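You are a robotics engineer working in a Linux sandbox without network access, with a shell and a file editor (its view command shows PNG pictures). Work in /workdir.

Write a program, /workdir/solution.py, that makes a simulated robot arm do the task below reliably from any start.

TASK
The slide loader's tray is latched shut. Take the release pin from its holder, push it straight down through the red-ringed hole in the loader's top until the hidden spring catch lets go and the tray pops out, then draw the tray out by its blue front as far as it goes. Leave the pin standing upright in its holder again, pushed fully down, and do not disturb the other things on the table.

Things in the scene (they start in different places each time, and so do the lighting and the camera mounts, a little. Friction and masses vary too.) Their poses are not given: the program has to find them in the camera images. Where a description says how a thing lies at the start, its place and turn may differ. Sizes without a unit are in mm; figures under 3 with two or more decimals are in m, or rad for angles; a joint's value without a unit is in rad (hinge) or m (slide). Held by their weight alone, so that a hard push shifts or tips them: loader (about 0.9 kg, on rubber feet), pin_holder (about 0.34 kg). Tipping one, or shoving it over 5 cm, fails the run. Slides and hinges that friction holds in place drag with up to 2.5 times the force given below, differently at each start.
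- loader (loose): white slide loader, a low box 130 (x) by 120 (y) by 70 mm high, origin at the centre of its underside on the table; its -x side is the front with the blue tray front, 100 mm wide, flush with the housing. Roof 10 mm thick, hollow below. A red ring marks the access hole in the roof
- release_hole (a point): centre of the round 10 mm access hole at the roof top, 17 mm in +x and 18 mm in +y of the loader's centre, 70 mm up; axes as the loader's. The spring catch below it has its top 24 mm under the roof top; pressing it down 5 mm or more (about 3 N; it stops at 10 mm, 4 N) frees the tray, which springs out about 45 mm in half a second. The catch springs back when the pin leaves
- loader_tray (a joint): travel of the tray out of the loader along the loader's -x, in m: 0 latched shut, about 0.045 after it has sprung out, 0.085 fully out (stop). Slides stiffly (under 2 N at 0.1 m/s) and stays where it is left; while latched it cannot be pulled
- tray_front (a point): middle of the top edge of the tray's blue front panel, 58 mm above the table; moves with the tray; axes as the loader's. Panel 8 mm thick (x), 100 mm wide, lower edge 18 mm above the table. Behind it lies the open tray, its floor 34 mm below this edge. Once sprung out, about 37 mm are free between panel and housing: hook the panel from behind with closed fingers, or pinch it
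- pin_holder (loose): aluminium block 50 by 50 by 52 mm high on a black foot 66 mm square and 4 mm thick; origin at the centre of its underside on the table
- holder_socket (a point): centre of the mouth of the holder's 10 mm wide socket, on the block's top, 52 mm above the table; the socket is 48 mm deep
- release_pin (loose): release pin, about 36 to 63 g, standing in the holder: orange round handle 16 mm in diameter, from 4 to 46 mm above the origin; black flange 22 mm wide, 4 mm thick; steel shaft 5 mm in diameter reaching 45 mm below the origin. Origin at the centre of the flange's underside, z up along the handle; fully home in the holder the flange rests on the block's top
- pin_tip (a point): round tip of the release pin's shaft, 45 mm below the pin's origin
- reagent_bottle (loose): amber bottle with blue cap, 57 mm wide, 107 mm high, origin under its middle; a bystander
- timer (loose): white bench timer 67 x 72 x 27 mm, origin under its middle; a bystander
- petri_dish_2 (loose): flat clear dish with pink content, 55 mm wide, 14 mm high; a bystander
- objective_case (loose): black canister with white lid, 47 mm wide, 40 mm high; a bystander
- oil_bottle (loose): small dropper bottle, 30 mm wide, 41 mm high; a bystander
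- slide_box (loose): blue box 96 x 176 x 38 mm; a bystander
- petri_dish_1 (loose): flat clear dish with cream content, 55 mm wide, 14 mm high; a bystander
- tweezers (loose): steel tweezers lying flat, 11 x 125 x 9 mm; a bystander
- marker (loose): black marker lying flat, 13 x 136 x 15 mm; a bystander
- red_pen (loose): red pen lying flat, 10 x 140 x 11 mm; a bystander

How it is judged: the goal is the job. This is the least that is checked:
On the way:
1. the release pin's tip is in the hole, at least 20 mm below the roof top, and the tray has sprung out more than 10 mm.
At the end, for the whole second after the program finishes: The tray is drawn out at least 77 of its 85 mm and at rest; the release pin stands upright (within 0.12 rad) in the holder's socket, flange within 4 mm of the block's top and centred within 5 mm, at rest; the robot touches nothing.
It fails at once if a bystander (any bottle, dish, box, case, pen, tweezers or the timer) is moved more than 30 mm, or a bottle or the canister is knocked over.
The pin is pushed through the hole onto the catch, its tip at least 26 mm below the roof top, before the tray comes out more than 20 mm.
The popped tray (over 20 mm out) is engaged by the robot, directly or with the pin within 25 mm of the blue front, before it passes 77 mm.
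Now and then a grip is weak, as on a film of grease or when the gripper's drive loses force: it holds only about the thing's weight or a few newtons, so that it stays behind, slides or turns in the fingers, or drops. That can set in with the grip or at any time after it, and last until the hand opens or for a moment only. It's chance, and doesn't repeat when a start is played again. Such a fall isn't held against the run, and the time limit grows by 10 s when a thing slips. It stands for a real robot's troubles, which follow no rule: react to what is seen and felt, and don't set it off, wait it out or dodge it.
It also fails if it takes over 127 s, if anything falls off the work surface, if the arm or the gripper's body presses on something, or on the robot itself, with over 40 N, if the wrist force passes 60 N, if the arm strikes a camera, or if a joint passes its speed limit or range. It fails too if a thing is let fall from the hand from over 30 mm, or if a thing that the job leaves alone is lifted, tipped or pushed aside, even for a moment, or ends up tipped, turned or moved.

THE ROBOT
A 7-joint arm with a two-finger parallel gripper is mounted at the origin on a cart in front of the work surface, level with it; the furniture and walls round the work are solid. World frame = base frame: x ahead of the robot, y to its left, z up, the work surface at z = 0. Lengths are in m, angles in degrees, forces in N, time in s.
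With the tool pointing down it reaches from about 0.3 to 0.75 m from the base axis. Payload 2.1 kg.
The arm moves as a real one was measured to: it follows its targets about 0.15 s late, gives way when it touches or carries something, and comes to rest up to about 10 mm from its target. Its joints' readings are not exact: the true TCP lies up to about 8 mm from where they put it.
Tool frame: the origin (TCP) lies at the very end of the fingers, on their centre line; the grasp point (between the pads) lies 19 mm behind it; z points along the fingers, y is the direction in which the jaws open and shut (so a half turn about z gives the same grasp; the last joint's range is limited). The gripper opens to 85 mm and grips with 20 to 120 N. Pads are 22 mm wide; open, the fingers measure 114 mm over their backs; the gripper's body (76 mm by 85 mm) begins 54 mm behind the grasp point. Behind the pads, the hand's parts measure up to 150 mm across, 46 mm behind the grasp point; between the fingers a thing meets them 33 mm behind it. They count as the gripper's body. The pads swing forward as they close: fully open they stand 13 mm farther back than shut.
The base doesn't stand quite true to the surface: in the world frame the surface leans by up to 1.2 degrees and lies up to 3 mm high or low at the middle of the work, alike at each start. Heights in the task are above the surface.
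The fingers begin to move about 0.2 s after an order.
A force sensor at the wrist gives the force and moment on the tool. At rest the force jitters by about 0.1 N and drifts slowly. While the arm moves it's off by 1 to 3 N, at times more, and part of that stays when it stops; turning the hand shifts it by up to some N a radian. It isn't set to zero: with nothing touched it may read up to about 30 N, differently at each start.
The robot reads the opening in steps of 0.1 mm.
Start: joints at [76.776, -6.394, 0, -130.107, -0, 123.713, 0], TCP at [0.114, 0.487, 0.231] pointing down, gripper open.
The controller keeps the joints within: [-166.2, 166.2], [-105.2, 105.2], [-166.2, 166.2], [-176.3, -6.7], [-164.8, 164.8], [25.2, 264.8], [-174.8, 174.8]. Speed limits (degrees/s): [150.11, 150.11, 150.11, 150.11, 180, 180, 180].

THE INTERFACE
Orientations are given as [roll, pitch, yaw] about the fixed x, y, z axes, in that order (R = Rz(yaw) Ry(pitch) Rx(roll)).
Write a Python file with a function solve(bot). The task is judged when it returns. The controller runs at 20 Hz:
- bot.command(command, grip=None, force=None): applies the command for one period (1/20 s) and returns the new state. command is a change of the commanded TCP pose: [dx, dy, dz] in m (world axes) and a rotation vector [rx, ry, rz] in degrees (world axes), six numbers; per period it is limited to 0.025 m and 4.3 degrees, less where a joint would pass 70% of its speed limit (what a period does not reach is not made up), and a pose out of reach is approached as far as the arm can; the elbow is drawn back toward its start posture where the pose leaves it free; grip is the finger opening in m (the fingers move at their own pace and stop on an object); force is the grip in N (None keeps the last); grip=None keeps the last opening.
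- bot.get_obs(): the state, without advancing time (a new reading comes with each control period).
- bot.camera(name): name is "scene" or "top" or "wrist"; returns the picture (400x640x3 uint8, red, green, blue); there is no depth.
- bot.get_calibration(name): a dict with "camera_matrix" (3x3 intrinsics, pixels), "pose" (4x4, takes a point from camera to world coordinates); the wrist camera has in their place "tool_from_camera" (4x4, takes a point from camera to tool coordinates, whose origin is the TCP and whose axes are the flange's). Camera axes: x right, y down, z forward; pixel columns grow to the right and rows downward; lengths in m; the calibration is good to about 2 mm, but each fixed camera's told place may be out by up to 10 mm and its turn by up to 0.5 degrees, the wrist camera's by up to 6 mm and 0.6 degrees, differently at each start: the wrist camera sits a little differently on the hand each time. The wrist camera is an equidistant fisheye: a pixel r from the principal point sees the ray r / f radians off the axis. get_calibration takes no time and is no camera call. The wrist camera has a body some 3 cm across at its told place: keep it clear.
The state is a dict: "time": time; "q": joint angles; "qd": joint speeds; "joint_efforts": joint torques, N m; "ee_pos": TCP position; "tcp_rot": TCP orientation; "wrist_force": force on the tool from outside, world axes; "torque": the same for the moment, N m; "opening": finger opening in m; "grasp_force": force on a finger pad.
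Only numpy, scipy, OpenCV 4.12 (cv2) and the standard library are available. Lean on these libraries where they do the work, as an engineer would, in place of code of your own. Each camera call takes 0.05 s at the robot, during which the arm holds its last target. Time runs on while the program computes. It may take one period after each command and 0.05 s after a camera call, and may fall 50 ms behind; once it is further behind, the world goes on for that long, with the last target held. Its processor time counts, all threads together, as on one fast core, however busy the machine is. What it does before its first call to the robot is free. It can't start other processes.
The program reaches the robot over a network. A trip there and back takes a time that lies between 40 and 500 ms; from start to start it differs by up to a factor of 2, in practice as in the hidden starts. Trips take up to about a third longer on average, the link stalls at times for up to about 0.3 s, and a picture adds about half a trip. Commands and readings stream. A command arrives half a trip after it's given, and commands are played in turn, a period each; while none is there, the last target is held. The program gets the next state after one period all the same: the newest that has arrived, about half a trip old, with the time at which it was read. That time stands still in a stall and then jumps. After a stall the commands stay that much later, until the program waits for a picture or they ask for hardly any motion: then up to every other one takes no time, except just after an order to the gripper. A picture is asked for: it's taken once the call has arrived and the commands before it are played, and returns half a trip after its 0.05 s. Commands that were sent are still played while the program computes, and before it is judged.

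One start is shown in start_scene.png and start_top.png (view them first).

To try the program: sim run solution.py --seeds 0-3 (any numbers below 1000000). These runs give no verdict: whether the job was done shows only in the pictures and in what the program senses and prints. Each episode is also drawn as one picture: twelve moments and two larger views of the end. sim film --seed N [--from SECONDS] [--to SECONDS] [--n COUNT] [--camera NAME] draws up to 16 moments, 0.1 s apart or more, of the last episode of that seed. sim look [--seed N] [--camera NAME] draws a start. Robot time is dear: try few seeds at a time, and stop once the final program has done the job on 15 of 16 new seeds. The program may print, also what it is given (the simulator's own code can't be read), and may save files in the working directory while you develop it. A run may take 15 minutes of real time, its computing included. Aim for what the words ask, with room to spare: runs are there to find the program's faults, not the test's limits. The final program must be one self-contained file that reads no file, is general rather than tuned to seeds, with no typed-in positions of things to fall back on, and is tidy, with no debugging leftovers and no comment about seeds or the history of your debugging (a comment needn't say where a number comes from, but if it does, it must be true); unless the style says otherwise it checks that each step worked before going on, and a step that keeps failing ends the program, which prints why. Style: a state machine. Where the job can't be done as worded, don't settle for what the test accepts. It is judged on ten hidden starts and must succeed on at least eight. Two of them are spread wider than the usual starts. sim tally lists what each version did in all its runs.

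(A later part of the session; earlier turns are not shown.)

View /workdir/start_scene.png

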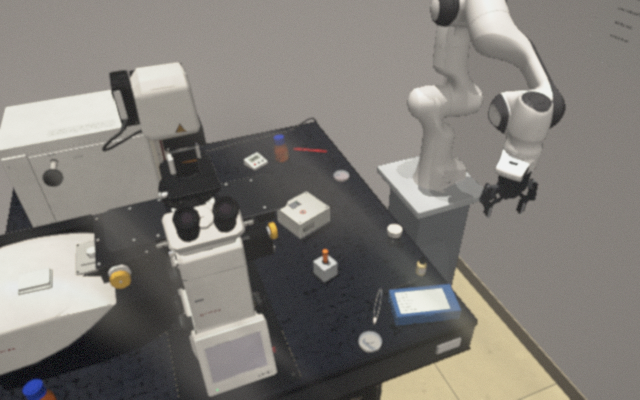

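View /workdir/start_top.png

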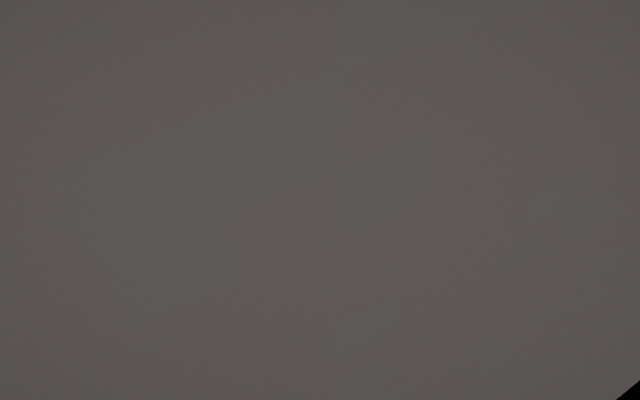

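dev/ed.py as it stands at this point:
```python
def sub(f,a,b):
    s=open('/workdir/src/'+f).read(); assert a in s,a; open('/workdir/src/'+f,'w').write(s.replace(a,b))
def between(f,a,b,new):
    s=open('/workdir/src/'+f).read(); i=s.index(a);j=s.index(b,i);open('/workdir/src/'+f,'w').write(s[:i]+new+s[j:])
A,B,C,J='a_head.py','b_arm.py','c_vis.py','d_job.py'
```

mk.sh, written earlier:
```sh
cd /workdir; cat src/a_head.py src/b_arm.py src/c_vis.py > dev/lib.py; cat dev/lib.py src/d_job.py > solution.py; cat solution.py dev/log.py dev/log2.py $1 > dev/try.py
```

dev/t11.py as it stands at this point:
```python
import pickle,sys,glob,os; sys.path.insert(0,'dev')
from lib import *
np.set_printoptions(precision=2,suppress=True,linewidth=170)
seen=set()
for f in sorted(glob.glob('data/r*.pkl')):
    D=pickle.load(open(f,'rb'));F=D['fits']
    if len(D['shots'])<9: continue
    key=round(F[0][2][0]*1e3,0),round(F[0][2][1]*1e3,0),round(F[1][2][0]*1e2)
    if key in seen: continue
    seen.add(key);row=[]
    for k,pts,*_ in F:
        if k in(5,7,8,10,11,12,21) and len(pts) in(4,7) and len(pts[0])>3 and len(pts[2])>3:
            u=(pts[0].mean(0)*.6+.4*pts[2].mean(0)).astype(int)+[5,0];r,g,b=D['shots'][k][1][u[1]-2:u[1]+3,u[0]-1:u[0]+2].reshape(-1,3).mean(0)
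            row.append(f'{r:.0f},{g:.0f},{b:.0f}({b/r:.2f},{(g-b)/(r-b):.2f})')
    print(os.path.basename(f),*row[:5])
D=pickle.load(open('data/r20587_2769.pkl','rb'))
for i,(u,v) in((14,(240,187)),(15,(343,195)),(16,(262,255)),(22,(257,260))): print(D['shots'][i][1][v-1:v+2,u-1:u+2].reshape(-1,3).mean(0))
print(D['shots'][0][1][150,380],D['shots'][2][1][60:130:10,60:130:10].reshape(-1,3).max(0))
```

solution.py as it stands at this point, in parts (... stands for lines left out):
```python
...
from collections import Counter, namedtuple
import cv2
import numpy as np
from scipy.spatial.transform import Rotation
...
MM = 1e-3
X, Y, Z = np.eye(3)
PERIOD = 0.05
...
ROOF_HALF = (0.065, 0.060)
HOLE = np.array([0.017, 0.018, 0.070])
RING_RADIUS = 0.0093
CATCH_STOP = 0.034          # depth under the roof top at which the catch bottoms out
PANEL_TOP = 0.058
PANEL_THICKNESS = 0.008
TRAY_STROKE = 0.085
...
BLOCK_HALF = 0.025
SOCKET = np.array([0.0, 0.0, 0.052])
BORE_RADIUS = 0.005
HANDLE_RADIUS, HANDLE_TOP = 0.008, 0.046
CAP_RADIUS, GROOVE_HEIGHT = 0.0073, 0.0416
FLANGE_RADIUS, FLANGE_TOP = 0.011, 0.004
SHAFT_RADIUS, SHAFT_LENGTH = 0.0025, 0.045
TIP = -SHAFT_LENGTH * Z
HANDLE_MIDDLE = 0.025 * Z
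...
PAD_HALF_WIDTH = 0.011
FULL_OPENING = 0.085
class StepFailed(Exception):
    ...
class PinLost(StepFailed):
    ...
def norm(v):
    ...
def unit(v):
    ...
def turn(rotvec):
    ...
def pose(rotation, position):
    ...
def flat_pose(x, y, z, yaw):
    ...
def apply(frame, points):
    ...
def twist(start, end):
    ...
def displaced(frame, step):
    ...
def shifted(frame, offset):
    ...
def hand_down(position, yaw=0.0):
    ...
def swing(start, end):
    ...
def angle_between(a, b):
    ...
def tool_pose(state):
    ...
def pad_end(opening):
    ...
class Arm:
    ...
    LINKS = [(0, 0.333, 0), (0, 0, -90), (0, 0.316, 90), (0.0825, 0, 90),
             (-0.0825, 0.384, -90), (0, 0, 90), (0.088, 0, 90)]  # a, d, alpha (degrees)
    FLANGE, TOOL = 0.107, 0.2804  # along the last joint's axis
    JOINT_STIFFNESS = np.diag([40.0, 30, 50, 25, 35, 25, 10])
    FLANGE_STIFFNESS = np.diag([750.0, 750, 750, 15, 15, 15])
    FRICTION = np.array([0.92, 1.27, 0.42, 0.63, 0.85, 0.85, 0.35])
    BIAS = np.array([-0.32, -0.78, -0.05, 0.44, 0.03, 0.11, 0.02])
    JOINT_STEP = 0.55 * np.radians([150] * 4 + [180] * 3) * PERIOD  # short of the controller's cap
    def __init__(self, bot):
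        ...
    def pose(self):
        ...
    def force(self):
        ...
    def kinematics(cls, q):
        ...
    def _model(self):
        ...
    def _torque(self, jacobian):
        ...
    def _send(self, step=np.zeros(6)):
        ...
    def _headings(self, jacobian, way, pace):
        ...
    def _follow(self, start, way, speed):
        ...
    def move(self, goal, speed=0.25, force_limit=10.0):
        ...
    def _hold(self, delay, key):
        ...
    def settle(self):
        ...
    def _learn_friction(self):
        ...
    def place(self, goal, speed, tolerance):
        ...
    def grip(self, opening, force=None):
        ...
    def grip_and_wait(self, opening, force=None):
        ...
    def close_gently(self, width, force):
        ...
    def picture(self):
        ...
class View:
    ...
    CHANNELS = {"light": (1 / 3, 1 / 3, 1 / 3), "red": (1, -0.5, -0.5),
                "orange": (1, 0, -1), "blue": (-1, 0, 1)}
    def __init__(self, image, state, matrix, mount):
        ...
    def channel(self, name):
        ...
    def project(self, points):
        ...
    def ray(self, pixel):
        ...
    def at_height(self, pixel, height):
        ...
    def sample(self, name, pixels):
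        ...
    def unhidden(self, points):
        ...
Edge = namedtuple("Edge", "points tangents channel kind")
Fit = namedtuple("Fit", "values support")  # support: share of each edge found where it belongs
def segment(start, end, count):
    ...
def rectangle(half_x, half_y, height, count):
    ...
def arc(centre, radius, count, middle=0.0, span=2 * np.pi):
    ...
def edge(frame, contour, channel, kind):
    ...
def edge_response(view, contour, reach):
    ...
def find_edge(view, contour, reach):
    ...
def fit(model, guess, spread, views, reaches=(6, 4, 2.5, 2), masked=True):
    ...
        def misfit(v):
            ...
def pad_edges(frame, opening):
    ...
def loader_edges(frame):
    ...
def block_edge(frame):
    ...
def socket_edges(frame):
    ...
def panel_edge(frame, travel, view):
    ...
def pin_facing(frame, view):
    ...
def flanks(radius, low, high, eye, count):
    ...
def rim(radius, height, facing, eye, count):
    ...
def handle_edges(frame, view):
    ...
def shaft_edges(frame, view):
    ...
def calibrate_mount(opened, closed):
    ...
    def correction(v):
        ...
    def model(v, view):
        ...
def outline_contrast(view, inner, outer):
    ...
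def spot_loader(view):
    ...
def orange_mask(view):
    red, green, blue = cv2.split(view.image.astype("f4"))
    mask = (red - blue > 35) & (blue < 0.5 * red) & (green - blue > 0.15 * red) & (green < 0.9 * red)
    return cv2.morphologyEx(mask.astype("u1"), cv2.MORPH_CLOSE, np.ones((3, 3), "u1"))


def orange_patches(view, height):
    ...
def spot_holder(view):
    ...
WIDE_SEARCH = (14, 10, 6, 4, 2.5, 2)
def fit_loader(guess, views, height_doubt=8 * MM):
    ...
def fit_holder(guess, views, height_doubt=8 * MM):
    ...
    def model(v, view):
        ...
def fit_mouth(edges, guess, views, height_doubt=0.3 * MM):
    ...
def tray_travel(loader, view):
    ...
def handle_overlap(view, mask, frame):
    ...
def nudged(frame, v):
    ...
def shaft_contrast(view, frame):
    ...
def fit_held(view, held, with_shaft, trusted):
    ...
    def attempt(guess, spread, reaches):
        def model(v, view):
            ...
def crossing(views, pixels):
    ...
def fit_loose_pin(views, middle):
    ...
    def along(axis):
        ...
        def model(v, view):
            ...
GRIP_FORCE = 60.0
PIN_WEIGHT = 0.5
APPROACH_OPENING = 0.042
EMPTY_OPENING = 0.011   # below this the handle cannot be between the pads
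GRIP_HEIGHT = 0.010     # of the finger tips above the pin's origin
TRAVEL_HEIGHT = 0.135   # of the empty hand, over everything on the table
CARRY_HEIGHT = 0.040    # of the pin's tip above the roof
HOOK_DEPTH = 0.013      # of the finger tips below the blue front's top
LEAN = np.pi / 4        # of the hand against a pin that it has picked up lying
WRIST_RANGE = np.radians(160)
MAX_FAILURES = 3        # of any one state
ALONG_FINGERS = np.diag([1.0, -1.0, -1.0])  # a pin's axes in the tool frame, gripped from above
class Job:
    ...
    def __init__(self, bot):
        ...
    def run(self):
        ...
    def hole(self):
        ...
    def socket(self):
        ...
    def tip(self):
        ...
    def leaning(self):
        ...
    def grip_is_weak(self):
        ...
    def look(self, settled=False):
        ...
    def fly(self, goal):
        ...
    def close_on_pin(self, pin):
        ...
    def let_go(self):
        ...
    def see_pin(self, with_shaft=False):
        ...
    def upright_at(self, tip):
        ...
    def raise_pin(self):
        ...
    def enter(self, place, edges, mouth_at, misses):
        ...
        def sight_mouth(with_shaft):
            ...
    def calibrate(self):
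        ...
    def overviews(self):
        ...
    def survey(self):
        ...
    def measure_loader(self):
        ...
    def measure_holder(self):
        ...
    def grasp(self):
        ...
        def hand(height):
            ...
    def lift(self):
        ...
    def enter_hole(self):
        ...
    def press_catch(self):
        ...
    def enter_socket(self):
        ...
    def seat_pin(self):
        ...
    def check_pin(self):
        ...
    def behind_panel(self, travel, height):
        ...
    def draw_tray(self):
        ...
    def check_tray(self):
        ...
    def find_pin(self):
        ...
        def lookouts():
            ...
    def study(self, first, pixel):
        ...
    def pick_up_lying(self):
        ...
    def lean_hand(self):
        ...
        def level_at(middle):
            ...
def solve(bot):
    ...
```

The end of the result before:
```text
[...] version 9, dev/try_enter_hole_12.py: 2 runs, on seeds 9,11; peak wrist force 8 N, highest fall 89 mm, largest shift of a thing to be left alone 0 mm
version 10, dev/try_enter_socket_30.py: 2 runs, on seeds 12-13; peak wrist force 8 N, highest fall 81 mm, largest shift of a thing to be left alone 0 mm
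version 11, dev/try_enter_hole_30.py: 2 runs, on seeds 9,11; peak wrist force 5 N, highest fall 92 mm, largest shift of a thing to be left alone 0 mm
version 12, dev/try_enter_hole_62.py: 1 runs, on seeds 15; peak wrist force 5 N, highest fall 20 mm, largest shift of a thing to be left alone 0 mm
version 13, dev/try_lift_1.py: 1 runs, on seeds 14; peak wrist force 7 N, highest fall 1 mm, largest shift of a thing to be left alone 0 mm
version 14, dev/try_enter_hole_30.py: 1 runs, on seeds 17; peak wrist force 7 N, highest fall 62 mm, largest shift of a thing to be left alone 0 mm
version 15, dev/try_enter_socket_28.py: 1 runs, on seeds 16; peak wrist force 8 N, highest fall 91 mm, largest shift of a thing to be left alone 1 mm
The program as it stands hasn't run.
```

```bash
cd /workdir && cat > /tmp/e.py <<'E'
from ed import *
sub(C,"""    mask = (red - blue > 35) & (blue < 0.5 * red) & (green - blue > 0.15 * red) & (green < 0.9 * red)
""","""    chroma = red - blue
    mask = (chroma > 30) & (blue < 0.6 * red) & (green - blue > 0.14 * chroma) & (green < 0.9 * red)
""")
E
PYTHONPATH=dev python3 /tmp/e.py; sh mk.sh; cat > dev/t20.py <<'E'
import pickle,glob,sys
from lib import *
import lib
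np.set_printoptions(precision=2,suppress=True)
def views(f):
    D=pickle.load(open(f,'rb')); m=D['fits'][-1][4]
    return [View(im,s,D['cal']['camera_matrix'],m) for n,im,s in D['shots']]
V=views('data/r20587_2769.pkl')
out=[]
for i in (13,14,15,18,19,21,22,2):
    v=V[i]; im=v.image[:,:,::-1].copy(); m=orange_mask(v)
    c,_=cv2.findContours(m,cv2.RETR_LIST,cv2.CHAIN_APPROX_NONE); cv2.drawContours(im,c,-1,(0,255,0),1); out.append(im)
out.append(0*im)
cv2.imwrite('m.png',np.vstack([np.hstack(out[i:i+3]) for i in (0,3,6)]))
for a,b in((14,15),(18,19)):
    pa=list(orange_patches(V[a],.09)); pb=list(orange_patches(V[b],.09))
    ms=[(*crossing([V[a],V[b]],[p[0],q[0]]),) for p in pa for q in pb]
    mid=min(ms,key=lambda m:m[1])[0]; P=fit_loose_pin([V[a],V[b]],mid); print(mid*1e3,None if P is None else (P[:3,3]*1e3,P[:3,2]))
for f in sorted(glob.glob('data/r*.pkl')):
    try: v=views(f)[2]
    except Exception as e: print(f,'-');continue
    h=spot_holder(v); print(f,len(list(orange_patches(v,.077))),None if h is None else h*1e3)
E
PYTHONPATH=dev python3 dev/t20.py
```

View /workdir/m.png

```text
Traceback (most recent call last):
  File "/workdir/dev/t20.py", line 2, in <module>
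    from lib import *
  File "/workdir/dev/lib.py", line 10, in <module>
    import cv2
ModuleNotFoundError: No module named 'cv2'
```

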